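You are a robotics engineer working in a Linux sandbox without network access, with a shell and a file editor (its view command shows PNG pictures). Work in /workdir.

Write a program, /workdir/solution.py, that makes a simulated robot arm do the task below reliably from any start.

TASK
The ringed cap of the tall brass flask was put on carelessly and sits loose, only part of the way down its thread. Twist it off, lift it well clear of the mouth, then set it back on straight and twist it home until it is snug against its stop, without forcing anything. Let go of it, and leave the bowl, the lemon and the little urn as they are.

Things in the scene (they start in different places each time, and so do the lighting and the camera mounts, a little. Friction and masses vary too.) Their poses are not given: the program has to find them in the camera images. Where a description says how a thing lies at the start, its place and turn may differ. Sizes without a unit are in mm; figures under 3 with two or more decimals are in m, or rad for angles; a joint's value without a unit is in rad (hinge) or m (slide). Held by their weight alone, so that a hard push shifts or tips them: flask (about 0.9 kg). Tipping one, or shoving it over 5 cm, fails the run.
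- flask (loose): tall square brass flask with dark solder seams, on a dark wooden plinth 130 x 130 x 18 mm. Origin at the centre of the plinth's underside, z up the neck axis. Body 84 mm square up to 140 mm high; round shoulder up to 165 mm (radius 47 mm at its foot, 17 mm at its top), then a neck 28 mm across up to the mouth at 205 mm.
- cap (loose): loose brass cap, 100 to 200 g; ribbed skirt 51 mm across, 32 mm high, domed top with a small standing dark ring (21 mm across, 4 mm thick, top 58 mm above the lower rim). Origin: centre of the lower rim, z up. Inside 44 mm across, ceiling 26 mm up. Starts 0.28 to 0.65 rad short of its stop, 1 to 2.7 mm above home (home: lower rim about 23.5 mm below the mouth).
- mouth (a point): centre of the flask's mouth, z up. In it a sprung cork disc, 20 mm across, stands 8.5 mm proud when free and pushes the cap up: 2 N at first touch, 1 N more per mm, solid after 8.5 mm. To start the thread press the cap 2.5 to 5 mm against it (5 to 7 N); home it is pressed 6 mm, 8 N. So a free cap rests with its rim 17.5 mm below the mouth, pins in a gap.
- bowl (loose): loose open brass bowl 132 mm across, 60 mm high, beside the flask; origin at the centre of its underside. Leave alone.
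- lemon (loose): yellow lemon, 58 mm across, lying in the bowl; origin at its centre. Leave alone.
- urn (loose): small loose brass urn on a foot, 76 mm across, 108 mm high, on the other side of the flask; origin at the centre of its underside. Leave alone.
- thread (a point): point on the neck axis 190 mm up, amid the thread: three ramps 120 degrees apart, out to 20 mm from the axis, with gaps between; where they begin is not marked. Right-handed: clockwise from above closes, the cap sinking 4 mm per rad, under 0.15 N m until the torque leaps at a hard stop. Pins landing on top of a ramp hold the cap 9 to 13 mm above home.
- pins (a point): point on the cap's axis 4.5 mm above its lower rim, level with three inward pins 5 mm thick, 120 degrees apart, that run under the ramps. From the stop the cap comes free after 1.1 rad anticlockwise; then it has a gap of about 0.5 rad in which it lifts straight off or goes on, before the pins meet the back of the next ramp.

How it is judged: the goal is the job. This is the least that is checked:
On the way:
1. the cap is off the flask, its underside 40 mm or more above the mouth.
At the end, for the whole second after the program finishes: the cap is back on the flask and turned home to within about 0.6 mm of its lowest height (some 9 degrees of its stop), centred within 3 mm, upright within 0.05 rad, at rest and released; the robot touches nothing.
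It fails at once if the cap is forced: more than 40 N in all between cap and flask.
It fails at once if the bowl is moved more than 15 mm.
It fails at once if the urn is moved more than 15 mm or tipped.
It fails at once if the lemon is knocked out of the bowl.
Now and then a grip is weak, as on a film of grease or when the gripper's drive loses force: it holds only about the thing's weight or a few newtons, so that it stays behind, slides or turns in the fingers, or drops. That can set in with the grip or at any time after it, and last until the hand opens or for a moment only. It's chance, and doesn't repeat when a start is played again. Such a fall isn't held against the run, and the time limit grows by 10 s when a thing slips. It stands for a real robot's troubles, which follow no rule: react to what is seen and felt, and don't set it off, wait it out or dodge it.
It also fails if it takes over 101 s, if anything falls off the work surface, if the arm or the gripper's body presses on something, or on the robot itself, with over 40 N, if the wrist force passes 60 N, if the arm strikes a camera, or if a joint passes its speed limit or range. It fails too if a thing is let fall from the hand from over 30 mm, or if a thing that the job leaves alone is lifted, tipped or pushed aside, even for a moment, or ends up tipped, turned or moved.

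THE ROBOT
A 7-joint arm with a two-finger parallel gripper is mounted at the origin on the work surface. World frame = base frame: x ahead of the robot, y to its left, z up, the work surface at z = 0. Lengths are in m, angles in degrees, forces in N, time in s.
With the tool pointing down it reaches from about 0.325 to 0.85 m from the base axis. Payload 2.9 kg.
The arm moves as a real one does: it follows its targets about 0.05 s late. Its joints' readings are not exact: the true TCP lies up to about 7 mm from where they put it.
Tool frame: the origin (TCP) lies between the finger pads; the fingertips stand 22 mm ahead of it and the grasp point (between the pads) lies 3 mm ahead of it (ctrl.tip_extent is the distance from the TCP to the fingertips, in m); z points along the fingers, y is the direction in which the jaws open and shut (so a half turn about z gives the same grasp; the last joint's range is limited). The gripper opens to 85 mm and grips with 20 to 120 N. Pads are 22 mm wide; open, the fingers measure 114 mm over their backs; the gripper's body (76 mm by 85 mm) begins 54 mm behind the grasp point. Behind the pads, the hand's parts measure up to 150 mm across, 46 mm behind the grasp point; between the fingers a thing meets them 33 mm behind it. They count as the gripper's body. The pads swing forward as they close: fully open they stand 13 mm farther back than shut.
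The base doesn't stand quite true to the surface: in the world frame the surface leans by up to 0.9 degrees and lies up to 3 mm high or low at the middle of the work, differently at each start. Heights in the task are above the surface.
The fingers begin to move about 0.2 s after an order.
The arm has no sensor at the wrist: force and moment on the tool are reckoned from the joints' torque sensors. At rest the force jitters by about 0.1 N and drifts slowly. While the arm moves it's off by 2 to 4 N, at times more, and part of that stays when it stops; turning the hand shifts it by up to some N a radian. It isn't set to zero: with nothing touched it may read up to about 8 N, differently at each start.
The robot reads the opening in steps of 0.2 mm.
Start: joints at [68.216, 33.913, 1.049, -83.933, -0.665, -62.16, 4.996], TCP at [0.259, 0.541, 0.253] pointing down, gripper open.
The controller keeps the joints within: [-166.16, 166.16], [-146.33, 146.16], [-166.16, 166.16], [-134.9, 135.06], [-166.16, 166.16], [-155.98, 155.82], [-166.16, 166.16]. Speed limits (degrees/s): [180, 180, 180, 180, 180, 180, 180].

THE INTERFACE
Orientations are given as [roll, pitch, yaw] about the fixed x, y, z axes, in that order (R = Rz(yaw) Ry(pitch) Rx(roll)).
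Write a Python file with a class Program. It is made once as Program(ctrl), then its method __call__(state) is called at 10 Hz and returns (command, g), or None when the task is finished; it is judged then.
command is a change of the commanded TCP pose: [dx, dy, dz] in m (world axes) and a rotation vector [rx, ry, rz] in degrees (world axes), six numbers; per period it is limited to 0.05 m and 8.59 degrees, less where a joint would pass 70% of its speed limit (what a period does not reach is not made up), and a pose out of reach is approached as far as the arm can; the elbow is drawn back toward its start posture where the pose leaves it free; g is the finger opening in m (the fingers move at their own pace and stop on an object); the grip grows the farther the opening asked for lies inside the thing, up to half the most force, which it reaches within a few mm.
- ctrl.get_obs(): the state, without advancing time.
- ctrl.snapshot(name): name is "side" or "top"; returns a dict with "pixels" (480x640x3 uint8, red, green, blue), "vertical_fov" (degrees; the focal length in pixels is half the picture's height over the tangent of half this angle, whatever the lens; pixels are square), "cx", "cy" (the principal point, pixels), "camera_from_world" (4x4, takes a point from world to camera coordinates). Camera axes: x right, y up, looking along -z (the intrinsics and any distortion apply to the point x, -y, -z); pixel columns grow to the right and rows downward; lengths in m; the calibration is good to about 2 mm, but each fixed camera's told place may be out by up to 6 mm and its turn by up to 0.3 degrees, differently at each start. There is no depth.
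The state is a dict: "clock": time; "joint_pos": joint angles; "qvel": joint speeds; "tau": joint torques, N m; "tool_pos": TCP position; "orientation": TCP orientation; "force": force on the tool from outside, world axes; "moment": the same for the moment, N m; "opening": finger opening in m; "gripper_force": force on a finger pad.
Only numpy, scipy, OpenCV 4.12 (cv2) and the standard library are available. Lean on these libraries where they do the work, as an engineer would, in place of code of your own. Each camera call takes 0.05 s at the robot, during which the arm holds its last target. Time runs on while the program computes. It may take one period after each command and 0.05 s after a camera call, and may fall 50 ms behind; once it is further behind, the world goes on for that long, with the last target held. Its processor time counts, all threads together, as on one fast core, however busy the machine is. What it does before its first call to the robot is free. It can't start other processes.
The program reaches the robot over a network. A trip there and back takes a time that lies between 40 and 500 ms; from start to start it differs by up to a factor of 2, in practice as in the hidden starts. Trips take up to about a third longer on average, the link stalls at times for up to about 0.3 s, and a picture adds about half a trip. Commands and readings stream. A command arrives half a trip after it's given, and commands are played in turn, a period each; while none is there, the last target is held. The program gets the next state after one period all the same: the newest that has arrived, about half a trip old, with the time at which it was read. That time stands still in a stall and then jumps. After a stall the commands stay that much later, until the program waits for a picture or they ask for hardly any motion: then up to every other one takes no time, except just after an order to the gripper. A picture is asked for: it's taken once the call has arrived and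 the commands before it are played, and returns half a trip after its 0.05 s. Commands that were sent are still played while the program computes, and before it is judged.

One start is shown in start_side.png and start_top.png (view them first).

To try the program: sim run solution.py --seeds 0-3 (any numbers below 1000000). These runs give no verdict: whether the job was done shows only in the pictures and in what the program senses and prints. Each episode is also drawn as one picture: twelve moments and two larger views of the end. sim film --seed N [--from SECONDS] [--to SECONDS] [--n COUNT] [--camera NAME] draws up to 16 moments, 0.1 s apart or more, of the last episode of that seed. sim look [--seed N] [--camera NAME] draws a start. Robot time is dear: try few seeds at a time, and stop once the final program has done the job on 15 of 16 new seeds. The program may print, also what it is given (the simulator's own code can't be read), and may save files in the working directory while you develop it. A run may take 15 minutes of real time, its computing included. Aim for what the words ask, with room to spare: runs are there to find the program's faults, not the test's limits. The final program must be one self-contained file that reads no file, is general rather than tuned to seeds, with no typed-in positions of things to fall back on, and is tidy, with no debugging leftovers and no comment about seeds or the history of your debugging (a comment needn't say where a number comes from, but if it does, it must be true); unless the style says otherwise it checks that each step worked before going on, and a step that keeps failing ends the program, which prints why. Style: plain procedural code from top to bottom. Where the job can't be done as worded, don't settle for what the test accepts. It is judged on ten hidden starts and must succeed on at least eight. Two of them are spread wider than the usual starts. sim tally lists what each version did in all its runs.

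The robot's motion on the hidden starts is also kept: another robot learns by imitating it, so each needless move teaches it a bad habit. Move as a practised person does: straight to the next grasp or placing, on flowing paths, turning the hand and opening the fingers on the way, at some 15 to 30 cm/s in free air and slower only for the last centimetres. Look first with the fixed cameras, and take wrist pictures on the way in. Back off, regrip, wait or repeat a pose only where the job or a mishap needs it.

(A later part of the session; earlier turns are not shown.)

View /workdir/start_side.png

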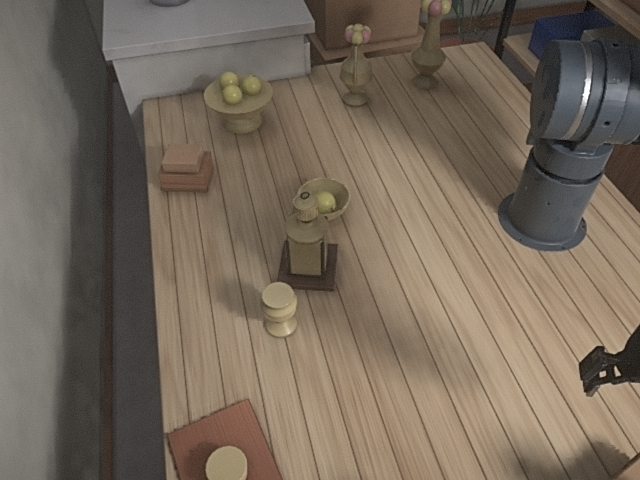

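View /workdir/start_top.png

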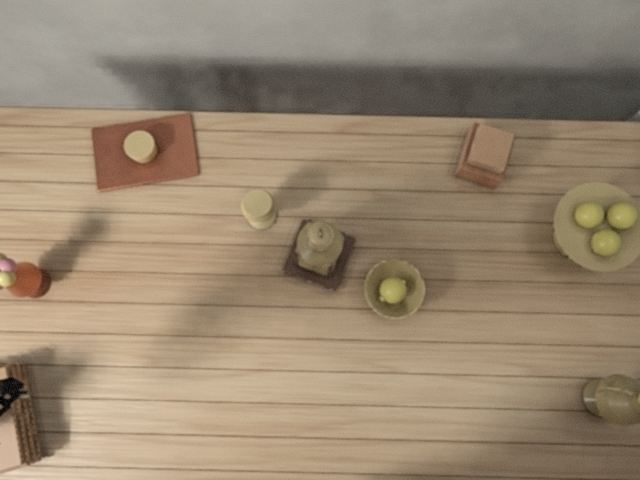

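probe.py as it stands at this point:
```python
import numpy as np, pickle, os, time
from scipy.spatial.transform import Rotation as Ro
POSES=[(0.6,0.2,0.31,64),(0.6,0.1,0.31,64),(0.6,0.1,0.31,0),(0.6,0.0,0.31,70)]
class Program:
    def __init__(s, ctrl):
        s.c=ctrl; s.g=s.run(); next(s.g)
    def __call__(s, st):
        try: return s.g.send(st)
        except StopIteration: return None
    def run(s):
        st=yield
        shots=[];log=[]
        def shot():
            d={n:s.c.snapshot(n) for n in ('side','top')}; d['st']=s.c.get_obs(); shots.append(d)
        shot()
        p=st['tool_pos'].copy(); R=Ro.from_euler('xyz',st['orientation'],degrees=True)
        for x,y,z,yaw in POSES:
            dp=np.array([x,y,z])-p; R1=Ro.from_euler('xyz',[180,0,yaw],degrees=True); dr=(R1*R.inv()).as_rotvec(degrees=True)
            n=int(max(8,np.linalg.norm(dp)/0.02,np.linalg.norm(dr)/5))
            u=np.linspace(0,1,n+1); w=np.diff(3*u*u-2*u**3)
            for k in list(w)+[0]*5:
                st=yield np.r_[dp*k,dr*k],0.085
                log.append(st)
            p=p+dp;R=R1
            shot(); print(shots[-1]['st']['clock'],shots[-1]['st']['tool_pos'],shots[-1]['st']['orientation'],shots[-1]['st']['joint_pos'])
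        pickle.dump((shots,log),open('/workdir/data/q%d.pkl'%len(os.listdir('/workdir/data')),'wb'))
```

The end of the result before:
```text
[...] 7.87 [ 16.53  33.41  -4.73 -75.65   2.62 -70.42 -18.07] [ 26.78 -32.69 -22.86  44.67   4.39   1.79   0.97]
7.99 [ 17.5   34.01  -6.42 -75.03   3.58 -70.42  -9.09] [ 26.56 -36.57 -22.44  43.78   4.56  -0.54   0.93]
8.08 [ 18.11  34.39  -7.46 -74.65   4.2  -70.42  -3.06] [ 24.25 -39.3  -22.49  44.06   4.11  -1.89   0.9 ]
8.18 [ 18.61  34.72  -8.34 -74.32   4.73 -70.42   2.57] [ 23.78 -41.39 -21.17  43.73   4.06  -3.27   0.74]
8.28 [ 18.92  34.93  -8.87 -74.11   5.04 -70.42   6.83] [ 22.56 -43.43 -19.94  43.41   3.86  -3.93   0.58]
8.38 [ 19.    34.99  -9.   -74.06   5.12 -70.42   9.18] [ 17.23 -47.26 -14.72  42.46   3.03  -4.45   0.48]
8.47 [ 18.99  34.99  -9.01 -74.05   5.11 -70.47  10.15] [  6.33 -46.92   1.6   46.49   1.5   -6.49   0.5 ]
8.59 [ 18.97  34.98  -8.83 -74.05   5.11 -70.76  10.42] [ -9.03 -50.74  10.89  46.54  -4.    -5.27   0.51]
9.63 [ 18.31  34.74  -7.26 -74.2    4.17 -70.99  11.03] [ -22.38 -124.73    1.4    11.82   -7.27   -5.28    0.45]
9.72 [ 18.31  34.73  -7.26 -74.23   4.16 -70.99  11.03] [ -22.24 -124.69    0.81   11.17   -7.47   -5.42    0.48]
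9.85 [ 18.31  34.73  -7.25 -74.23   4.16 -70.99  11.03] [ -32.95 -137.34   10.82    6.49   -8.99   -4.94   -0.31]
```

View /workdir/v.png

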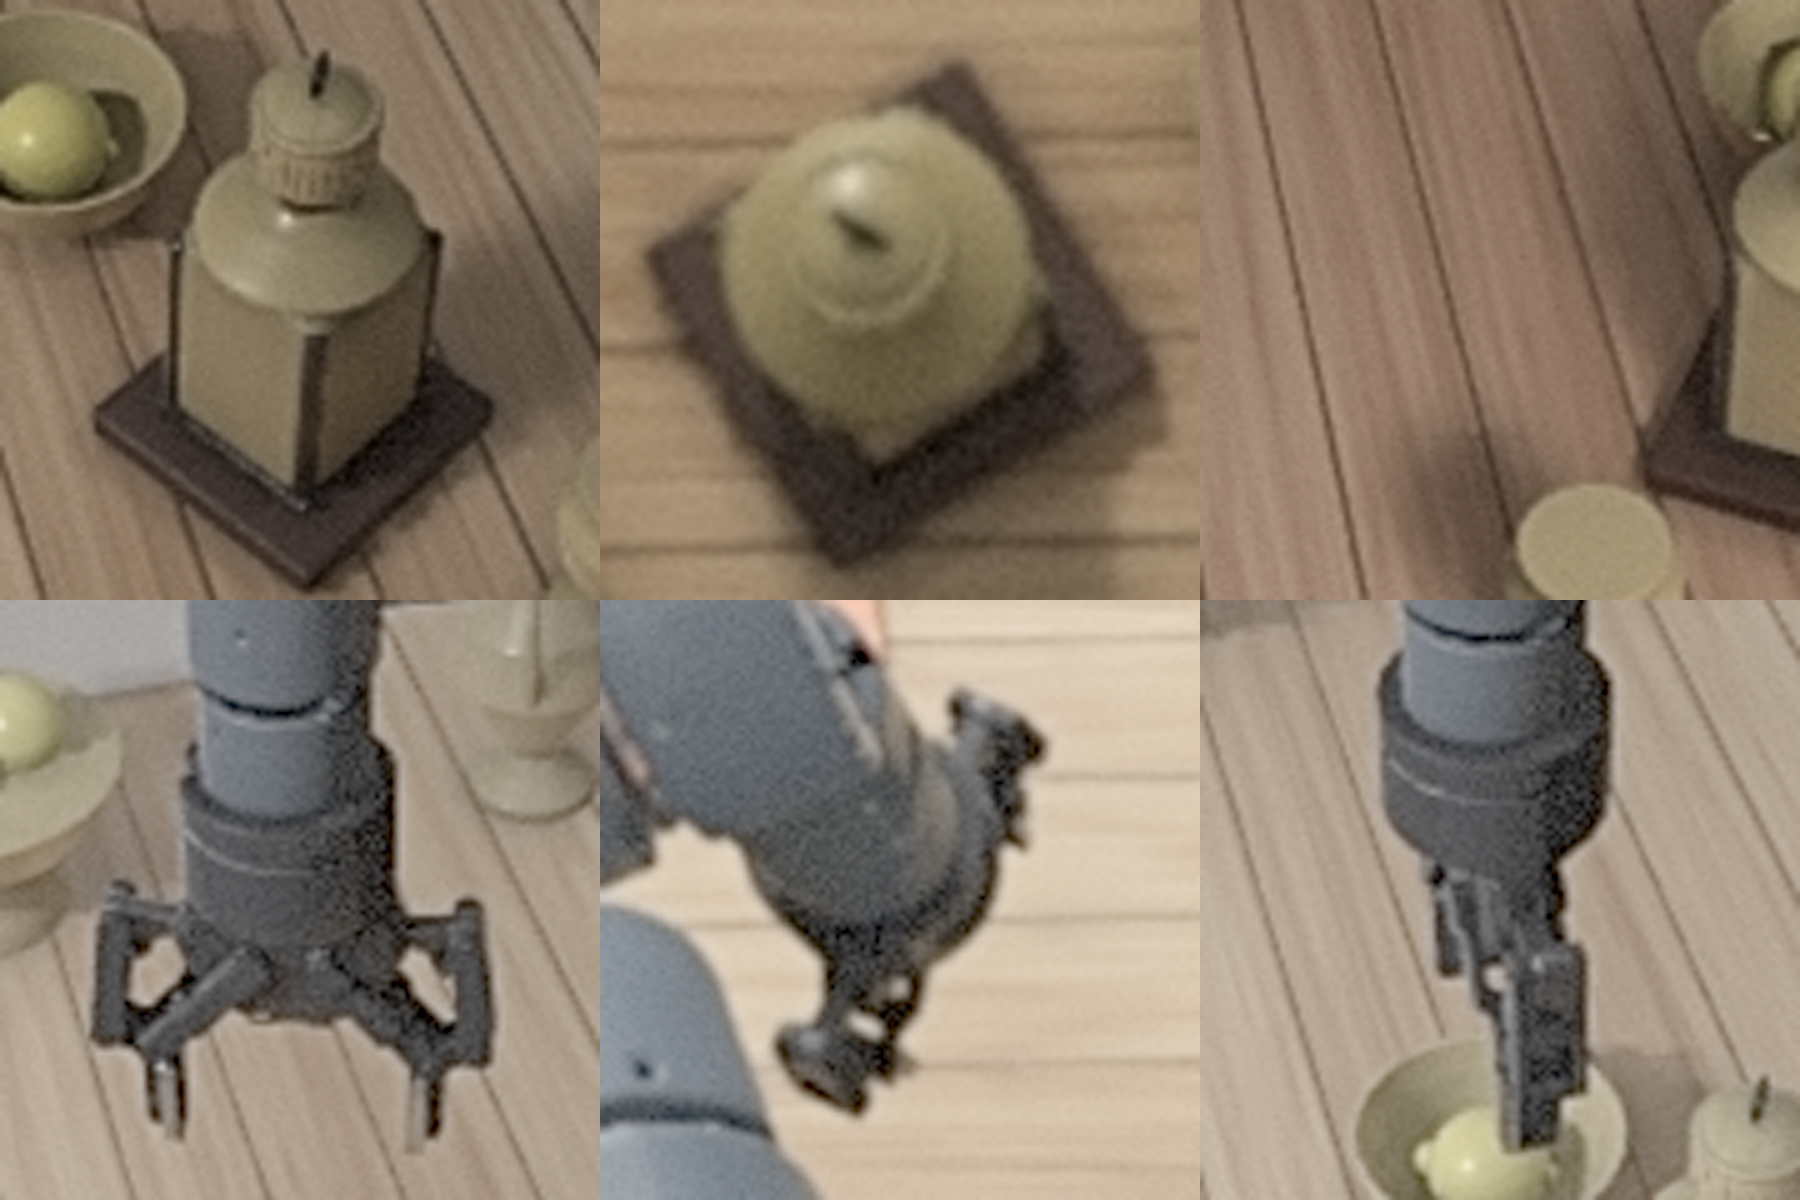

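```bash
cd /workdir; cat > probe.py <<'E'
import numpy as np, pickle, os, time
from scipy.spatial.transform import Rotation as Ro
# x,y,z,yaw,steps,dwell,shot
POSES=[(0.47,0.22,0.30,60,20,4,1),(0.56,0.03,0.36,60,12,0,0),(0.56,0.03,0.30,60,8,12,1),(0.56,0.03,0.30,111,20,10,0),(0.56,0.03,0.37,111,8,10,1),(0.56,0.03,0.30,111,12,10,0),
(0.56,0.03,0.30,50,20,0,0),(0.56,0.03,0.30,25,25,10,1)]
class Program:
    def __init__(s, ctrl):
        s.c=ctrl; s.g=s.run(); next(s.g)
    def __call__(s, st):
        try: return s.g.send(st)
        except StopIteration: return None
    def run(s):
        st=yield
        shots=[];log=[(np.zeros(6),st)]
        def shot():
            d={n:s.c.snapshot(n) for n in ('side','top')}; d['st']=s.c.get_obs(); shots.append(d); d['k']=len(log)
        shot()
        p=np.array([0.259, 0.541, 0.253]); R=Ro.from_euler('xyz',[180,0,64.45],degrees=True)
        for x,y,z,yaw,n,dw,sh in POSES:
            dp=np.array([x,y,z])-p; R1=Ro.from_euler('xyz',[180,0,yaw],degrees=True); dr=(R1*R.inv()).as_rotvec(degrees=True)
            u=np.linspace(0,1,n+1); w=np.diff(3*u*u-2*u**3)
            for k in list(w)+[0]*dw:
                c=np.r_[dp*k,dr*k]
                st=yield c,0.085
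                log.append((c,st))
            p=p+dp;R=R1
            if sh: shot()
        pickle.dump((shots,log),open('/workdir/data/r%d.pkl'%len(os.listdir('/workdir/data')),'wb'))
E
sim run probe.py --seeds 2-3; ls data; python3 -c "
import pickle,cv2,numpy as np
np.set_printoptions(precision=2,suppress=True,linewidth=200)
for f in 'r2','r3':
  s,l=pickle.load(open('data/%s.pkl'%f,'rb'))
  p=np.array([259,541,253.,0,0,64.45])
  for i,(c,x) in enumerate(l):
    p=p+c*[1e3,1e3,1e3,1,1,1]
    if f=='r2' or i<4: print(i,round(x['clock'],2),p[[0,1,2,5]].round(1),(x['tool_pos']*1000).round(1),x['orientation'].round(1),x['joint_pos'],x['moment'][2].round(2))
"
```

```text
seed 2: ran (22.63 s)
  peaks (forces smoothed over 0.04 s; joint_speed as a share of its limit): {'wrist_N': 2.11, 'joint_speed': 0.23}
seed 3: ran (22.72 s, 0.09 s of it while the program computed)
  peaks (forces smoothed over 0.04 s; joint_speed as a share of its limit): {'wrist_N': 2.13, 'joint_speed': 0.23}
seed 2 drawn, picture: /workdir/pics/film_4_2.png
seed 3 drawn, picture: /workdir/pics/film_4_3.png
2 run
p0.pkl
q1.pkl
r2.pkl
r3.pkl
0 0.0 [259.  541.  253.   64.4] [257.  538.7 250.9] [-179.9    0.4   64.5] [ 68.21  33.92   1.14 -84.3   -0.6  -62.16   5.  ] -0.02
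1 0.62 [260.5 538.7 253.3  64.4] [257.  538.7 250.9] [-179.9    0.4   64.5] [ 68.21  33.91   1.14 -84.3   -0.6  -62.16   5.  ] -0.03
2 0.76 [264.9 532.  254.3  64.3] [257.  538.7 250.9] [-179.9    0.4   64.4] [ 68.21  33.91   1.14 -84.3   -0.6  -62.16   5.  ] -0.03
3 0.83 [271.8 521.5 255.9  64.2] [257.  538.7 251. ] [-179.9    0.4   64.5] [ 68.21  33.9    1.15 -84.31  -0.6  -62.16   4.99] -0.05
4 0.95 [280.9 507.6 257.9  64. ] [258.5 537.3 253.6] [-179.9    0.2   64.9] [ 68.03  33.57   1.14 -84.45  -0.59 -62.14   4.36] -0.02
5 1.03 [292.  490.8 260.3  63.8] [265.1 528.1 255.3] [179.9   0.3  64.7] [ 67.44  33.08   0.75 -85.13  -0.52 -62.07   3.57] -0.06
6 1.15 [304.6 471.7 263.2  63.5] [277.  512.4 257.8] [180.    0.1  64.2] [ 66.21  32.15   0.04 -86.47  -0.08 -61.48   2.06] -0.05
7 1.26 [318.4 450.6 266.2  63.2] [289.3 494.6 260.7] [180.    0.   63.9] [ 64.77  31.14  -0.6  -87.85   0.31 -61.06   0.24] -0.01
8 1.36 [333.3 428.  269.5  62.9] [301.8 475.8 263.7] [180.    0.   63.6] [ 63.22  30.14  -1.24 -89.17   0.67 -60.72  -1.75] -0.04
9 1.46 [348.7 404.5 273.   62.6] [315.4 455.1 266.9] [180.   -0.   63.3] [ 61.43  29.12  -1.92 -90.45   1.03 -60.44  -4.03] -0.04
10 1.54 [364.5 380.5 276.5  62.2] [327.5 436.6 269.8] [180.  -0.  63.] [ 59.77  28.29  -2.5  -91.44   1.32 -60.27  -6.12] -0.11
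11 1.64 [380.3 356.5 280.   61.9] [342.8 413.4 273.5] [180.   -0.   62.7] [ 57.56  27.36  -3.2  -92.48   1.65 -60.16  -8.79] -0.09
12 1.75 [395.7 333.  283.5  61.6] [359.8 387.6 277.4] [179.9  -0.1  62.3] [ 54.97  26.47  -3.93 -93.37   1.97 -60.14 -11.85] -0.16
13 1.86 [410.6 310.4 286.8  61.3] [377.5 362.  281.4] [179.9  -0.2  61.9] [ 52.21  25.74  -4.61 -93.97   2.26 -60.14 -15.01] 0.04
14 1.95 [424.4 289.3 289.8  61. ] [392.6 341.  284.7] [179.8  -0.4  61.6] [ 49.8   25.26  -5.13 -94.25   2.47 -60.14 -17.67] -0.01
15 2.06 [437.  270.2 292.7  60.7] [410.5 317.3 288.3] [179.7  -0.7  61.3] [ 46.94  24.87  -5.65 -94.32   2.67 -60.14 -20.75] -0.06
16 2.16 [448.1 253.4 295.1  60.5] [424.2 295.  290.6] [179.7  -0.7  60.9] [ 44.37  24.65  -6.04 -94.32   2.82 -60.4  -23.42] -0.04
17 2.24 [457.2 239.5 297.1  60.3] [433.1 276.6 291.6] [179.7  -0.4  60.7] [ 42.33  24.58  -6.3  -94.33   2.92 -60.79 -25.47] -0.03
18 2.35 [464.1 229.  298.7  60.1] [443.8 255.9 292.7] [179.9  -0.1  60.4] [ 39.9   24.58  -6.53 -94.16   3.02 -61.24 -27.84] -0.06
19 2.46 [468.5 222.3 299.7  60. ] [454.7 240.1 295.9] [179.8  -0.3  60.1] [ 37.84  24.56  -6.66 -93.65   3.07 -61.65 -29.79] -0.09
20 2.56 [470. 220. 300.  60.] [462.  228.8 298.8] [179.8  -0.3  59.9] [ 36.33  24.58  -6.71 -93.13   3.11 -62.17 -31.15] -0.01
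21 2.65 [470. 220. 300.  60.] [467.6 222.5 301.9] [179.8  -0.4  59.8] [ 35.39  24.56  -6.71 -92.62   3.12 -62.57 -31.98] -0.05
22 2.76 [470. 220. 300.  60.] [470.7 218.8 303.6] [179.7  -0.4  59.7] [ 34.85  24.57  -6.71 -92.32   3.12 -62.8  -32.41] 0.03
23 2.86 [470. 220. 300.  60.] [470.9 218.4 303.7] [179.8  -0.4  59.7] [ 34.79  24.59  -6.7  -92.26   3.12 -62.89 -32.44] -0.03
24 2.95 [470. 220. 300.  60.] [470.4 218.4 302.3] [179.9  -0.2  59.7] [ 34.8   24.73  -6.69 -92.27   3.13 -62.92 -32.44] -0.02
25 3.67 [471.8 216.3 301.2  60. ] [470.  220.2 300.1] [-180.   -0.   60.] [ 34.63  24.92  -6.23 -92.26   2.99 -62.99 -32.34] -0.07
26 3.75 [476.7 205.9 304.4  60. ] [470.1 220.2 300.2] [-180.    -0.    59.9] [ 34.63  24.92  -6.22 -92.26   2.97 -62.99 -32.3 ] -0.08
27 3.87 [484.1 190.3 309.4  60. ] [471.5 217.4 300.6] [-179.9    0.    59.9] [ 34.24  24.92  -6.17 -92.17   2.94 -63.13 -32.56] -0.05
28 3.98 [493.3 170.7 315.6  60. ] [475.9 208.  302.6] [-179.9    0.2   60. ] [ 33.07  24.91  -6.15 -91.83   2.92 -63.62 -33.86] -0.02
29 4.08 [503.9 148.5 322.6  60. ] [483.1 192.8 305.9] [-179.8    0.3   60.1] [ 31.2   24.92  -6.16 -91.25   2.92 -64.35 -35.73] 0.03
30 4.17 [515. 125. 330.  60.] [492.1 173.9 311. ] [-179.7    0.3   60.1] [ 28.85  24.92  -6.16 -90.39   2.92 -65.31 -38.07] -0.08
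31 4.28 [526.1 101.5 337.4  60. ] [502.6 152.1 317.8] [-179.6    0.3   60.1] [ 26.16  24.93  -6.16 -89.23   2.92 -66.48 -40.7 ] -0.05
32 4.38 [536.7  79.3 344.4  60. ] [513.9 128.3 326.4] [-179.7    0.2   60. ] [ 23.25  24.93  -6.17 -87.78   2.92 -67.79 -43.46] -0.02
33 4.47 [545.9  59.7 350.6  60. ] [525.6 103.  336.5] [-180.     0.    59.7] [ 20.33  24.93  -6.2  -86.13   2.78 -69.14 -46.01] -0.01
34 4.58 [553.3  44.1 355.6  60. ] [534.3  84.9 344.4] [179.9  -0.1  59.9] [ 18.04  25.04  -6.04 -84.65   2.74 -70.31 -48.25] -0.02
35 4.67 [558.2  33.7 358.8  60. ] [543.9  62.5 350.7] [179.9  -0.   59.7] [ 15.35  25.49  -5.83 -82.91   2.61 -71.64 -50.42] -0.07
36 4.75 [560.  30. 360.  60.] [550.2  49.3 354.5] [179.9  -0.   59.6] [ 13.69  25.84  -5.6  -81.71   2.5  -72.49 -51.73] -0.04
37 4.88 [560.   30.  357.4  60. ] [557.5  33.5 358.9] [179.9   0.   59.6] [ 11.64  26.3   -5.19 -80.23   2.34 -73.55 -53.31] -0.05
38 4.95 [560.   30.  350.6  60. ] [559.9  29.  360.1] [180.    0.   59.6] [ 10.99  26.45  -4.98 -79.77   2.26 -73.85 -53.71] -0.07
39 5.08 [560.  30. 341.  60.] [560.5  29.5 359.9] [-180.    -0.    59.9] [ 10.81  26.46  -4.69 -79.71   2.19 -73.93 -53.86] -0.03
40 5.17 [560.  30. 330.  60.] [560.7  30.2 358.3] [180.  -0.  60.] [ 10.82  26.49  -4.6  -79.91   2.16 -73.65 -53.86] -0.07
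41 5.28 [560.  30. 319.  60.] [561.1  30.2 347.6] [179.9  -0.1  59.9] [ 10.82  26.85  -4.57 -81.05   2.16 -72.06 -53.86] -0.04
42 5.37 [560.   30.  309.4  60. ] [560.1  29.9 335.7] [-180.     0.1   60. ] [ 10.81  27.32  -4.53 -82.23   2.16 -70.6  -53.91] -0.02
43 5.46 [560.   30.  302.6  60. ] [560.   29.8 324.3] [-179.9    0.2   60. ] [ 10.81  27.83  -4.51 -83.29   2.16 -69.11 -53.97] -0.1
44 5.58 [560.  30. 300.  60.] [560.   29.7 311.9] [-180.     0.2   60. ] [ 10.81  28.39  -4.47 -84.43   2.16 -67.4  -54.01] -0.05
45 5.66 [560.  30. 300.  60.] [559.9  29.9 305. ] [-180.     0.2   60.1] [ 10.81  28.71  -4.42 -85.06   2.16 -66.47 -54.02] -0.07
46 5.78 [560.  30. 300.  60.] [559.9  30.5 299.8] [-179.9    0.2   60.1] [ 10.78  28.93  -4.31 -85.54   2.16 -65.76 -54.02] -0.1
47 5.88 [560.  30. 300.  60.] [560.2  30.1 299.6] [-180.     0.1   60.1] [ 10.66  28.9   -4.22 -85.6    2.15 -65.65 -54.02] -0.1
48 5.94 [560.  30. 300.  60.] [560.3  30.2 299.3] [-179.9    0.1   60.1] [ 10.59  28.91  -4.14 -85.61   2.16 -65.65 -54.02] -0.07
49 6.07 [560.  30. 300.  60.] [560.6  30.5 299.1] [-179.9    0.    60.1] [ 10.48  28.91  -3.99 -85.61   2.16 -65.65 -53.97] -0.06
50 6.16 [560.  30. 300.  60.] [559.8  30.6 298.2] [-179.8    0.1   60. ] [ 10.41  28.91  -3.89 -85.72   2.16 -65.66 -53.89] -0.05
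51 6.26 [560.  30. 300.  60.] [559.5  30.9 297.7] [-179.7    0.1   59.9] [ 10.34  28.91  -3.79 -85.78   2.16 -65.65 -53.81] -0.04
52 6.38 [560.  30. 300.  60.] [559.5  30.8 297.4] [-179.7    0.1   59.9] [ 10.27  28.91  -3.67 -85.81   2.07 -65.65 -53.74] -0.07
53 6.47 [560.  30. 300.  60.] [559.5  30.3 297.4] [-179.7    0.2   59.9] [ 10.2   28.9   -3.57 -85.85   1.94 -65.65 -53.68] -0.08
54 6.57 [560.  30. 300.  60.] [559.6  30.3 298.4] [-179.8    0.1   59.9] [ 10.15  28.77  -3.49 -85.88   1.88 -65.65 -53.64] -0.08
55 6.67 [560.  30. 300.  60.] [560.7  30.3 299.7] [180.   -0.   59.9] [ 10.09  28.61  -3.39 -85.9    1.8  -65.51 -53.59] -0.05
56 6.77 [560.  30. 300.  60.] [560.7  30.2 300.2] [180.   -0.1  59.9] [ 10.04  28.53  -3.31 -85.93   1.75 -65.51 -53.55] -0.02
57 7.5 [560.   30.  300.   60.4] [560.6  30.2 300.2] [180.  -0.  60.] [  9.9   28.46  -3.11 -86.01   1.63 -65.51 -53.46] -0.04
58 7.59 [560.   30.  300.   61.4] [560.6  30.2 300.2] [180.  -0.  60.] [  9.9   28.46  -3.11 -86.01   1.63 -65.51 -53.46] -0.04
59 7.7 [560.   30.  300.   63.1] [560.7  30.3 300.2] [180.  -0.  60.] [  9.86  28.46  -3.04 -86.01   1.6  -65.52 -53.47] -0.06
60 7.77 [560.   30.  300.   65.3] [560.9  30.1 300.1] [179.9  -0.   60.6] [  9.77  28.44  -2.88 -86.05   1.47 -65.51 -53.97] -0.06
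61 7.87 [560.  30. 300.  68.] [560.3  30.1 300.2] [180.    0.   61.9] [  9.55  28.29  -2.54 -86.23   1.31 -65.51 -55.16] -0.06
62 8.0 [560.  30. 300.  71.] [560.1  30.  300.5] [180.    0.   64.5] [  9.14  28.06  -1.93 -86.45   0.99 -65.51 -57.5 ] -0.08
63 8.07 [560.   30.  300.   74.4] [560.   30.  300.5] [-180.     0.    66.2] [  8.9   27.94  -1.57 -86.58   0.8  -65.51 -58.98] 0.04
64 8.18 [560.  30. 300.  78.] [559.7  29.9 300.5] [-179.9    0.    69.2] [  8.47  27.74  -0.93 -86.81   0.47 -65.51 -61.75] -0.06
65 8.3 [560.   30.  300.   81.7] [559.4  29.9 300.5] [-179.9    0.1   73.2] [  7.93  27.49  -0.12 -87.11   0.05 -65.51 -65.41] 0.03
66 8.38 [560.   30.  300.   85.5] [559.2  29.8 300.6] [-179.9    0.1   76.1] [  7.55  27.31   0.45 -87.32  -0.24 -65.51 -68.08] 0.01
67 8.48 [560.   30.  300.   89.3] [559.   29.8 300.6] [-179.8    0.1   79.5] [  7.12  27.12   1.08 -87.55  -0.55 -65.51 -71.19] -0.03
68 8.6 [560.  30. 300.  93.] [558.7  29.6 300.6] [-179.8    0.1   83.9] [  6.59  26.88   1.87 -87.85  -0.95 -65.51 -75.23] -0.03
69 8.68 [560.   30.  300.   96.6] [558.6  29.6 300.7] [-179.8    0.1   87.1] [  6.21  26.72   2.42 -88.05  -1.22 -65.51 -78.17] 0.01
70 8.8 [560.  30. 300. 100.] [558.3  29.5 300.7] [-179.7    0.1   91.4] [  5.71  26.5    3.16 -88.32  -1.57 -65.51 -82.26] -0.08
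71 8.9 [560.  30. 300. 103.] [558.9  29.6 300.7] [-179.8    0.    95.1] [  5.31  26.33   3.73 -88.53  -1.84 -65.38 -85.66] 0.01
72 9.0 [560.   30.  300.  105.7] [558.9  29.6 300.7] [-179.8    0.    98.5] [  4.95  26.19   4.24 -88.72  -2.08 -65.36 -88.89] 0.02
73 9.1 [560.   30.  300.  107.9] [558.8  29.5 300.8] [-179.8    0.   101.7] [  4.65  26.06   4.68 -88.88  -2.28 -65.36 -91.88] 0.1
74 9.2 [560.   30.  300.  109.6] [558.7  29.5 300.8] [-179.8    0.   104.5] [  4.41  25.96   5.03 -89.01  -2.44 -65.36 -94.55] -0.01
75 9.29 [560.   30.  300.  110.6] [558.6  29.5 300.8] [-179.8   -0.   106.7] [  4.24  25.9    5.26 -89.1   -2.55 -65.36 -96.66] -0.01
76 9.38 [560.  30. 300. 111.] [558.6  29.4 300.8] [-179.8   -0.   108.3] [  4.15  25.86   5.39 -89.15  -2.61 -65.36 -98.24] 0.11
77 9.49 [560.  30. 300. 111.] [559.4  29.6 300.8] [-179.9   -0.   110. ] [  4.11  25.85   5.45 -89.16  -2.63 -65.21 -99.9 ] 0.01
78 9.59 [560.  30. 300. 111.] [559.8  29.7 300.8] [-180.     0.   110.8] [   4.12   25.85    5.45  -89.16   -2.63  -65.15 -100.65] 0.03
79 9.62 [560.  30. 300. 111.] [559.8  29.7 300.8] [-180.     0.   110.9] [   4.11   25.85    5.45  -89.16   -2.63  -65.14 -100.77] 0.05
80 9.79 [560.  30. 300. 111.] [559.4  27.8 301. ] [-179.9    0.1  111. ] [   4.16   25.85    5.2   -89.17   -2.63  -65.15 -101.03] 0.09
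81 9.88 [560.  30. 300. 111.] [558.9  26.4 301.4] [-179.9    0.2  110.9] [   4.32   25.84    4.89  -89.16   -2.63  -65.14 -101.09] 0.08
82 9.99 [560.  30. 300. 111.] [557.9  27.9 301.3] [-179.9    0.1  110.9] [   4.6    25.85    4.62  -89.17   -2.37  -65.15 -101.19] -0.0
83 10.09 [560.  30. 300. 111.] [558.9  28.9 302.5] [179.9   0.1 111. ] [   4.84   25.86    4.36  -88.96   -2.21  -65.15 -101.27] 0.02
84 10.18 [560.  30. 300. 111.] [559.7  29.5 302.3] [179.9   0.1 111. ] [   5.01   26.      4.17  -88.78   -2.1   -65.14 -101.34] 0.01
85 10.29 [560.  30. 300. 111.] [559.8  29.9 300.8] [180.   0. 111.] [   5.19   26.24    3.93  -88.66   -1.96  -65.14 -101.44] 0.0
86 10.4 [560.  30. 300. 111.] [560.   30.  300.2] [-180.    0.  111.] [   5.34   26.37    3.72  -88.56   -1.84  -65.14 -101.52] 0.01
87 10.47 [560.  30. 303. 111.] [560.2  30.1 300.2] [-180.    0.  111.] [   5.44   26.42    3.58  -88.49   -1.77  -65.14 -101.58] 0.0
88 10.6 [560.   30.  310.9 111. ] [560.3  30.1 300.3] [180.   0. 111.] [   5.59   26.48    3.36  -88.39   -1.66  -65.14 -101.67] -0.01
89 10.69 [560.   30.  322.1 111. ] [560.6  30.2 300.5] [179.9   0.  111. ] [   5.68   26.52    3.22  -88.31   -1.58  -65.15 -101.73] 0.0
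90 10.79 [560.  30. 335. 111.] [563.4  30.7 303. ] [179.6   0.1 111. ] [   5.76   26.51    3.12  -87.91   -1.52  -65.2  -101.79] 0.02
91 10.88 [560.   30.  347.9 111. ] [562.2  30.6 307.5] [-179.9   -0.1  111. ] [   5.77   26.5     3.1   -87.17   -1.47  -66.48 -101.83] 0.0
92 10.99 [560.   30.  359.1 111. ] [560.9  30.2 320. ] [-179.6   -0.1  110.9] [   5.77   25.95    3.1   -86.     -1.43  -68.47 -101.85] -0.05
93 11.08 [560.  30. 367. 111.] [561.6  30.  334.9] [-179.9    0.   110.9] [   5.77   25.18    3.09  -84.79   -1.43  -70.13 -101.87] 0.04
94 11.2 [560.  30. 370. 111.] [561.6  29.7 351.1] [179.9   0.1 110.9] [   5.77   24.45    3.09  -83.33   -1.43  -72.17 -101.88] 0.05
95 11.3 [560.  30. 370. 111.] [560.9  29.4 362. ] [180.    0.1 110.9] [   5.77   24.      3.09  -82.28   -1.42  -73.7  -101.88] 0.03
96 11.39 [560.  30. 370. 111.] [560.7  29.3 368.8] [179.9   0.1 110.9] [   5.77   23.73    3.09  -81.62   -1.41  -74.58 -101.9 ] 0.05
97 11.49 [560.  30. 370. 111.] [560.6  29.5 370.9] [179.9   0.1 110.9] [   5.77   23.65    3.09  -81.4    -1.37  -74.9  -101.93] -0.01
98 11.6 [560.  30. 370. 111.] [560.3  29.8 370.5] [180.    0.  110.9] [   5.77   23.67    3.09  -81.41   -1.31  -74.9  -101.97] 0.05
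99 11.69 [560.  30. 370. 111.] [560.3  30.  370.7] [179.9   0.  110.9] [   5.77   23.66    3.09  -81.41   -1.28  -74.9  -102.  ] 0.01
100 11.78 [560.  30. 370. 111.] [560.2  30.2 370.5] [179.9  -0.  111. ] [   5.77   23.67    3.09  -81.41   -1.24  -74.9  -102.04] -0.01
101 11.88 [560.  30. 370. 111.] [560.3  30.4 370.6] [179.9  -0.1 111. ] [   5.77   23.66    3.09  -81.39   -1.2   -74.91 -102.07] 0.0
102 11.98 [560.  30. 370. 111.] [561.1  31.  371.3] [179.8  -0.1 111. ] [   5.84   23.66    3.05  -81.28   -1.16  -74.9  -102.1 ] 0.03
103 12.09 [560.  30. 370. 111.] [560.9  30.7 371.7] [179.8  -0.  111. ] [   5.97   23.66    2.85  -81.24   -1.12  -74.9  -102.14] -0.01
104 12.2 [560.  30. 370. 111.] [560.7  30.4 372. ] [179.8   0.  111. ] [   6.08   23.66    2.67  -81.22   -1.09  -74.91 -102.17] 0.03
105 12.94 [560.   30.  368.6 111. ] [559.9  30.2 370.4] [-179.9   -0.   111. ] [   6.28   23.91    2.39  -81.13   -1.    -75.04 -102.25] -0.02
106 13.04 [560.   30.  364.8 111. ] [559.9  30.2 370.4] [-179.9   -0.   111. ] [   6.28   23.91    2.39  -81.13   -1.    -75.04 -102.25] -0.01
107 13.14 [560.   30.  359.1 111. ] [559.8  29.7 370.4] [-179.9    0.   110.9] [   6.3    23.92    2.31  -81.13   -1.    -75.04 -102.25] -0.0
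108 13.23 [560.   30.  351.9 111. ] [560.1  29.6 369.1] [-179.9   -0.   110.9] [   6.39   24.06    2.15  -81.14   -0.93  -74.92 -102.3 ] 0.03
109 13.34 [560.   30.  343.7 111. ] [562.5  30.4 363.4] [179.7   0.1 110.9] [   6.54   24.33    1.98  -81.62   -0.84  -73.79 -102.36] 0.02
110 13.45 [560.  30. 335. 111.] [560.9  30.3 353.5] [180.  -0. 111.] [   6.68   24.72    1.77  -82.62   -0.76  -72.66 -102.44] 0.07
111 13.55 [560.   30.  326.3 111. ] [560.5  30.2 344.7] [-180.   -0.  111.] [   6.82   25.09    1.56  -83.49   -0.69  -71.45 -102.51] 0.08
112 13.63 [560.   30.  318.1 111. ] [560.4  30.2 337.3] [-180.   -0.  111.] [   6.93   25.42    1.39  -84.18   -0.63  -70.43 -102.56] 0.07
113 13.75 [560.   30.  310.9 111. ] [560.4  30.2 327.8] [-180.   -0.  111.] [   7.07   25.87    1.18  -85.04   -0.55  -69.12 -102.63] 0.05
114 13.85 [560.   30.  305.2 111. ] [560.3  30.2 319.4] [-180.   -0.  111.] [   7.2    26.29    0.99  -85.78   -0.47  -67.95 -102.69] -0.03
115 13.95 [560.   30.  301.4 111. ] [560.1  30.2 311.8] [-180.   -0.  111.] [   7.3    26.69    0.83  -86.41   -0.4   -66.95 -102.75] 0.07
116 14.04 [560.  30. 300. 111.] [560.   30.1 307.5] [-179.9   -0.   111. ] [   7.36   26.94    0.74  -86.74   -0.36  -66.42 -102.79] 0.09
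117 14.15 [560.  30. 300. 111.] [560.4  30.2 302.9] [180.   0. 111.] [   7.45   27.18    0.6   -87.12   -0.3   -65.68 -102.84] 0.03
118 14.22 [560.  30. 300. 111.] [560.1  30.1 300.7] [-180.    -0.   110.9] [   7.49   27.31    0.54  -87.29   -0.27  -65.44 -102.86] 0.08
119 14.33 [560.  30. 300. 111.] [560.1  30.1 299.8] [-180.   -0.  111.] [   7.55   27.38    0.46  -87.34   -0.23  -65.32 -102.9 ] 0.08
120 14.45 [560.  30. 300. 111.] [560.   30.1 300. ] [-180.   -0.  111.] [   7.59   27.37    0.39  -87.34   -0.2   -65.32 -102.93] 0.07
121 14.55 [560.  30. 300. 111.] [559.9  30.  300. ] [-180.   -0.  111.] [   7.63   27.37    0.34  -87.34   -0.17  -65.32 -102.95] 0.07
122 14.65 [560.  30. 300. 111.] [559.7  30.  300. ] [-180.   -0.  111.] [   7.66   27.37    0.29  -87.34   -0.15  -65.32 -102.97] 0.07
123 14.73 [560.  30. 300. 111.] [559.6  30.  300.1] [-180.   -0.  111.] [   7.69   27.37    0.25  -87.34   -0.13  -65.32 -102.99] 0.07
124 14.85 [560.  30. 300. 111.] [559.5  30.  300.1] [-180.   -0.  111.] [   7.73   27.37    0.19  -87.34   -0.1   -65.32 -103.01] 0.07
125 14.95 [560.  30. 300. 111.] [559.4  30.  300.1] [-180.   -0.  111.] [   7.76   27.37    0.14  -87.33   -0.07  -65.32 -103.03] 0.07
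126 15.04 [560.  30. 300. 111.] [559.1  30.  299.3] [-179.9   -0.   111. ] [   7.79   27.46    0.11  -87.34   -0.05  -65.32 -103.05] 0.11
127 15.14 [560.   30.  300.  110.6] [559.   30.  298.9] [-179.8   -0.   111. ] [   7.81   27.51    0.07  -87.34   -0.03  -65.32 -103.07] 0.14
128 15.22 [560.   30.  300.  109.3] [558.9  29.9 298.8] [-179.8   -0.   111. ] [   7.84   27.51    0.03  -87.34   -0.01  -65.32 -103.08] 0.13
129 15.35 [560.   30.  300.  107.3] [558.7  29.9 298.9] [-179.8   -0.   110.9] [   7.9    27.51   -0.07  -87.34    0.04  -65.32 -103.08] 0.14
130 15.43 [560.   30.  300.  104.7] [559.4  30.  299.7] [-179.9   -0.   110.1] [   8.01   27.53   -0.24  -87.2     0.13  -65.32 -102.32] 0.06
131 15.53 [560.   30.  300.  101.5] [560.3  30.  300.2] [179.9   0.  108.4] [   8.25   27.65   -0.6   -86.98    0.31  -65.32 -100.83] 0.1
132 15.63 [560.   30.  300.   97.8] [560.5  30.1 300. ] [179.9   0.  106.1] [  8.57  27.82  -1.08 -86.8    0.56 -65.32 -98.77] 0.04
133 15.74 [560.   30.  300.   93.8] [560.7  30.2 299.8] [179.9   0.  103. ] [  8.99  28.03  -1.72 -86.57   0.89 -65.32 -95.91] 0.02
134 15.85 [560.   30.  300.   89.5] [561.   30.2 299.8] [179.9   0.   99.3] [  9.48  28.27  -2.45 -86.3    1.28 -65.32 -92.51] 0.09
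135 15.94 [560.   30.  300.   85.1] [561.3  30.3 299.8] [179.8  -0.   95.8] [  9.92  28.48  -3.13 -86.05   1.65 -65.32 -89.27] 0.01
136 16.03 [560.   30.  300.   80.5] [561.6  30.3 299.8] [179.8  -0.   92. ] [ 10.38  28.72  -3.84 -85.79   2.03 -65.32 -85.8 ] 0.02
137 16.15 [560.   30.  300.   75.9] [562.   30.4 299.7] [179.7  -0.1  86.9] [ 10.98  29.03  -4.77 -85.45   2.55 -65.32 -81.11] -0.05
138 16.25 [560.   30.  300.   71.5] [562.4  30.5 299.7] [179.6  -0.1  82.3] [ 11.49  29.3   -5.57 -85.16   3.   -65.32 -76.95] -0.03
139 16.33 [560.   30.  300.   67.2] [562.7  30.5 299.7] [179.6  -0.1  78.5] [ 11.91  29.53  -6.22 -84.92   3.37 -65.32 -73.45] 0.01
140 16.45 [560.   30.  300.   63.2] [563.1  30.6 299.6] [179.6  -0.2  73.3] [ 12.46  29.83  -7.1  -84.6    3.87 -65.32 -68.58] 0.03
141 16.54 [560.   30.  300.   59.5] [563.5  30.6 299.6] [179.5  -0.2  69.3] [ 12.85  30.06  -7.73 -84.37   4.24 -65.32 -64.88] -0.04
142 16.64 [560.   30.  300.   56.3] [563.8  30.6 299.6] [179.5  -0.3  65.2] [ 13.24  30.28  -8.36 -84.14   4.61 -65.32 -61.03] -0.11
143 16.75 [560.   30.  300.   53.7] [564.1  30.7 299.5] [179.5  -0.3  61. ] [ 13.6   30.49  -8.93 -83.93   4.95 -65.32 -57.17] -0.17
144 16.79 [560.   30.  300.   51.7] [563.9  30.7 299.6] [179.5  -0.3  59.6] [ 13.72  30.56  -9.13 -83.86   5.07 -65.39 -55.79] -0.13
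145 16.95 [560.   30.  300.   50.4] [563.5  30.7 299.5] [179.6  -0.3  54.8] [ 14.04  30.76  -9.66 -83.67   5.39 -65.49 -51.29] -0.13
146 17.04 [560.  30. 300.  50.] [563.4  30.7 299.5] [179.6  -0.3  53.8] [ 14.11  30.81  -9.77 -83.62   5.45 -65.54 -50.32] -0.11
147 17.14 [560.   30.  300.   49.9] [561.8  30.4 299.6] [179.8  -0.1  52.3] [ 14.11  30.81  -9.8  -83.6    5.46 -65.84 -48.88] -0.11
148 17.19 [560.   30.  300.   49.5] [561.8  29.9 299.8] [179.8  -0.1  51.5] [ 14.11  30.81  -9.84 -83.58   5.46 -65.85 -48.07] -0.06
149 17.33 [560.  30. 300.  49.] [561.1  30.  299.8] [179.9  -0.1  50.1] [ 14.12  30.81  -9.84 -83.58   5.46 -65.97 -46.65] -0.08
150 17.42 [560.   30.  300.   48.3] [561.   29.7 299.9] [179.9  -0.   49.7] [ 14.1   30.8   -9.85 -83.58   5.45 -65.99 -46.32] -0.09
151 17.54 [560.   30.  300.   47.4] [561.4  34.1 298.9] [-179.9   -0.2   49.6] [ 14.1   30.81  -9.39 -83.58   5.46 -66.01 -45.85] -0.08
152 17.65 [560.   30.  300.   46.4] [562.2  33.6 298.5] [-179.9   -0.1   49.2] [ 13.88  30.81  -9.05 -83.58   5.17 -66.01 -45.23] -0.06
153 17.75 [560.   30.  300.   45.2] [562.5  32.1 298.6] [-180.    -0.    48.5] [ 13.66  30.77  -8.88 -83.6    5.   -66.01 -44.48] -0.05
154 17.84 [560.  30. 300.  44.] [561.6  31.2 299.2] [-180.    -0.    47.6] [ 13.52  30.59  -8.76 -83.77   4.89 -66.01 -43.66] -0.11
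155 17.94 [560.   30.  300.   42.6] [561.   30.5 300. ] [180.   -0.   46.6] [ 13.42  30.43  -8.67 -83.9    4.82 -66.01 -42.64] -0.1
156 18.02 [560.   30.  300.   41.2] [560.8  30.3 300.4] [180.   -0.1  45.7] [ 13.38  30.35  -8.62 -83.94   4.78 -66.01 -41.69] -0.07
157 18.15 [560.   30.  300.   39.7] [560.6  30.2 300.4] [180.   -0.   44.2] [ 13.35  30.32  -8.58 -83.99   4.75 -66.01 -40.16] -0.04
158 18.24 [560.   30.  300.   38.2] [560.4  30.2 300.3] [180.   -0.   42.9] [ 13.35  30.32  -8.58 -84.     4.74 -66.01 -38.94] 0.01
159 18.32 [560.   30.  300.   36.8] [560.4  30.2 300.3] [180.   -0.   41.8] [ 13.35  30.32  -8.58 -84.     4.74 -66.01 -37.79] -0.04
160 18.44 [560.   30.  300.   35.3] [560.4  30.2 300.3] [180.   -0.   40.1] [ 13.35  30.32  -8.58 -84.     4.74 -66.01 -36.12] -0.12
161 18.54 [560.   30.  300.   33.8] [560.4  30.1 300.3] [180.   -0.   38.7] [ 13.35  30.32  -8.58 -84.     4.74 -66.01 -34.66] -0.08
162 18.65 [560.   30.  300.   32.4] [560.4  30.2 300.3] [180.   -0.   37.1] [ 13.35  30.32  -8.58 -84.     4.74 -66.01 -33.05] -0.09
163 18.75 [560.  30. 300.  31.] [560.4  30.2 300.3] [180.   -0.   35.6] [ 13.35  30.32  -8.58 -84.     4.74 -66.01 -31.58] -0.09
164 18.85 [560.   30.  300.   29.8] [560.4  30.2 300.3] [-180.    -0.    34.1] [ 13.35  30.32  -8.58 -84.     4.74 -66.01 -30.12] -0.02
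165 18.95 [560.   30.  300.   28.6] [560.4  30.2 300.3] [-180.    -0.    32.7] [ 13.35  30.32  -8.58 -84.     4.74 -66.01 -28.71] -0.07
166 18.97 [560.   30.  300.   27.6] [560.4  30.2 300.3] [-180.    -0.    32.5] [ 13.35  30.32  -8.58 -84.     4.74 -66.01 -28.48] -0.08
167 19.15 [560.   30.  300.   26.7] [560.3  28.8 300.6] [179.9  -0.   29.9] [ 13.34  30.32  -8.71 -84.     4.74 -66.01 -26.07] -0.07
168 19.24 [560.  30. 300.  26.] [560.3  28.9 300.6] [179.9  -0.   28.9] [ 13.35  30.32  -8.71 -84.     4.74 -66.01 -24.97] -0.05
169 19.34 [560.   30.  300.   25.5] [560.3  28.8 300.6] [179.9  -0.   27.8] [ 13.35  30.32  -8.72 -84.     4.74 -66.01 -23.88] -0.06
170 19.44 [560.   30.  300.   25.1] [560.3  28.9 300.6] [179.9  -0.   26.8] [ 13.35  30.32  -8.72 -84.     4.74 -66.01 -22.92] -0.04
171 19.55 [560.  30. 300.  25.] [560.3  28.9 300.6] [179.9  -0.   25.9] [ 13.35  30.32  -8.72 -84.     4.74 -66.01 -22.03] -0.12
172 19.64 [560.  30. 300.  25.] [560.3  29.1 300.5] [180.   -0.   25.3] [ 13.33  30.31  -8.67 -84.01   4.74 -66.01 -21.43] -0.16
173 19.73 [560.  30. 300.  25.] [560.6  32.  299.8] [-179.9   -0.    25.2] [ 13.36  30.32  -8.38 -84.02   4.73 -66.01 -20.99] -0.12
174 19.83 [560.  30. 300.  25.] [559.7  32.7 298.9] [-179.9    0.1   25.1] [ 13.25  30.27  -8.04 -84.2    4.48 -66.01 -20.69] -0.08
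175 19.94 [560.  30. 300.  25.] [559.7  31.4 299.8] [-179.9    0.1   25. ] [ 12.98  30.07  -7.77 -84.32   4.27 -66.01 -20.52] -0.02
176 20.04 [560.  30. 300.  25.] [559.7  30.7 300.4] [-180.     0.1   25. ] [ 12.75  29.92  -7.5  -84.41   4.1  -66.01 -20.41] -0.09
177 20.14 [560.  30. 300.  25.] [559.6  30.3 300.5] [-180.     0.1   24.9] [ 12.55  29.83  -7.24 -84.5    3.95 -66.01 -20.31] -0.13
178 20.24 [560.  30. 300.  25.] [559.5  30.1 300.3] [-179.9    0.1   24.9] [ 12.39  29.75  -7.01 -84.59   3.81 -66.01 -20.2 ] -0.13
179 20.34 [560.  30. 300.  25.] [559.4  30.  300.3] [-179.9    0.1   24.9] [ 12.24  29.68  -6.78 -84.67   3.68 -66.01 -20.1 ] -0.12
180 20.45 [560.  30. 300.  25.] [559.3  30.  300.3] [-179.9    0.2   24.9] [ 12.09  29.61  -6.55 -84.76   3.54 -66.01 -20.  ] -0.12
181 20.54 [560.  30. 300.  25.] [559.2  30.  300.3] [-179.9    0.2   24.9] [ 11.98  29.54  -6.37 -84.82   3.44 -66.01 -19.92] -0.12
0 0.0 [259.  541.  253.   64.4] [258.  540.6 247.1] [-179.9    0.6   64.4] [ 68.2   34.49   1.14 -83.92  -0.6  -62.16   5.  ] -0.03
1 0.62 [260.5 538.7 253.3  64.4] [258.  540.7 247.2] [-179.9    0.6   64.4] [ 68.2   34.48   1.14 -83.91  -0.6  -62.16   5.  ] -0.03
2 0.72 [264.9 532.  254.3  64.3] [257.9 540.7 247.2] [-179.9    0.6   64.4] [ 68.2   34.48   1.14 -83.91  -0.6  -62.16   5.  ] -0.04
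3 0.82 [271.8 521.5 255.9  64.2] [257.9 540.7 247.2] [-179.9    0.6   64.5] [ 68.21  34.48   1.14 -83.91  -0.6  -62.16   4.9 ] -0.04
```

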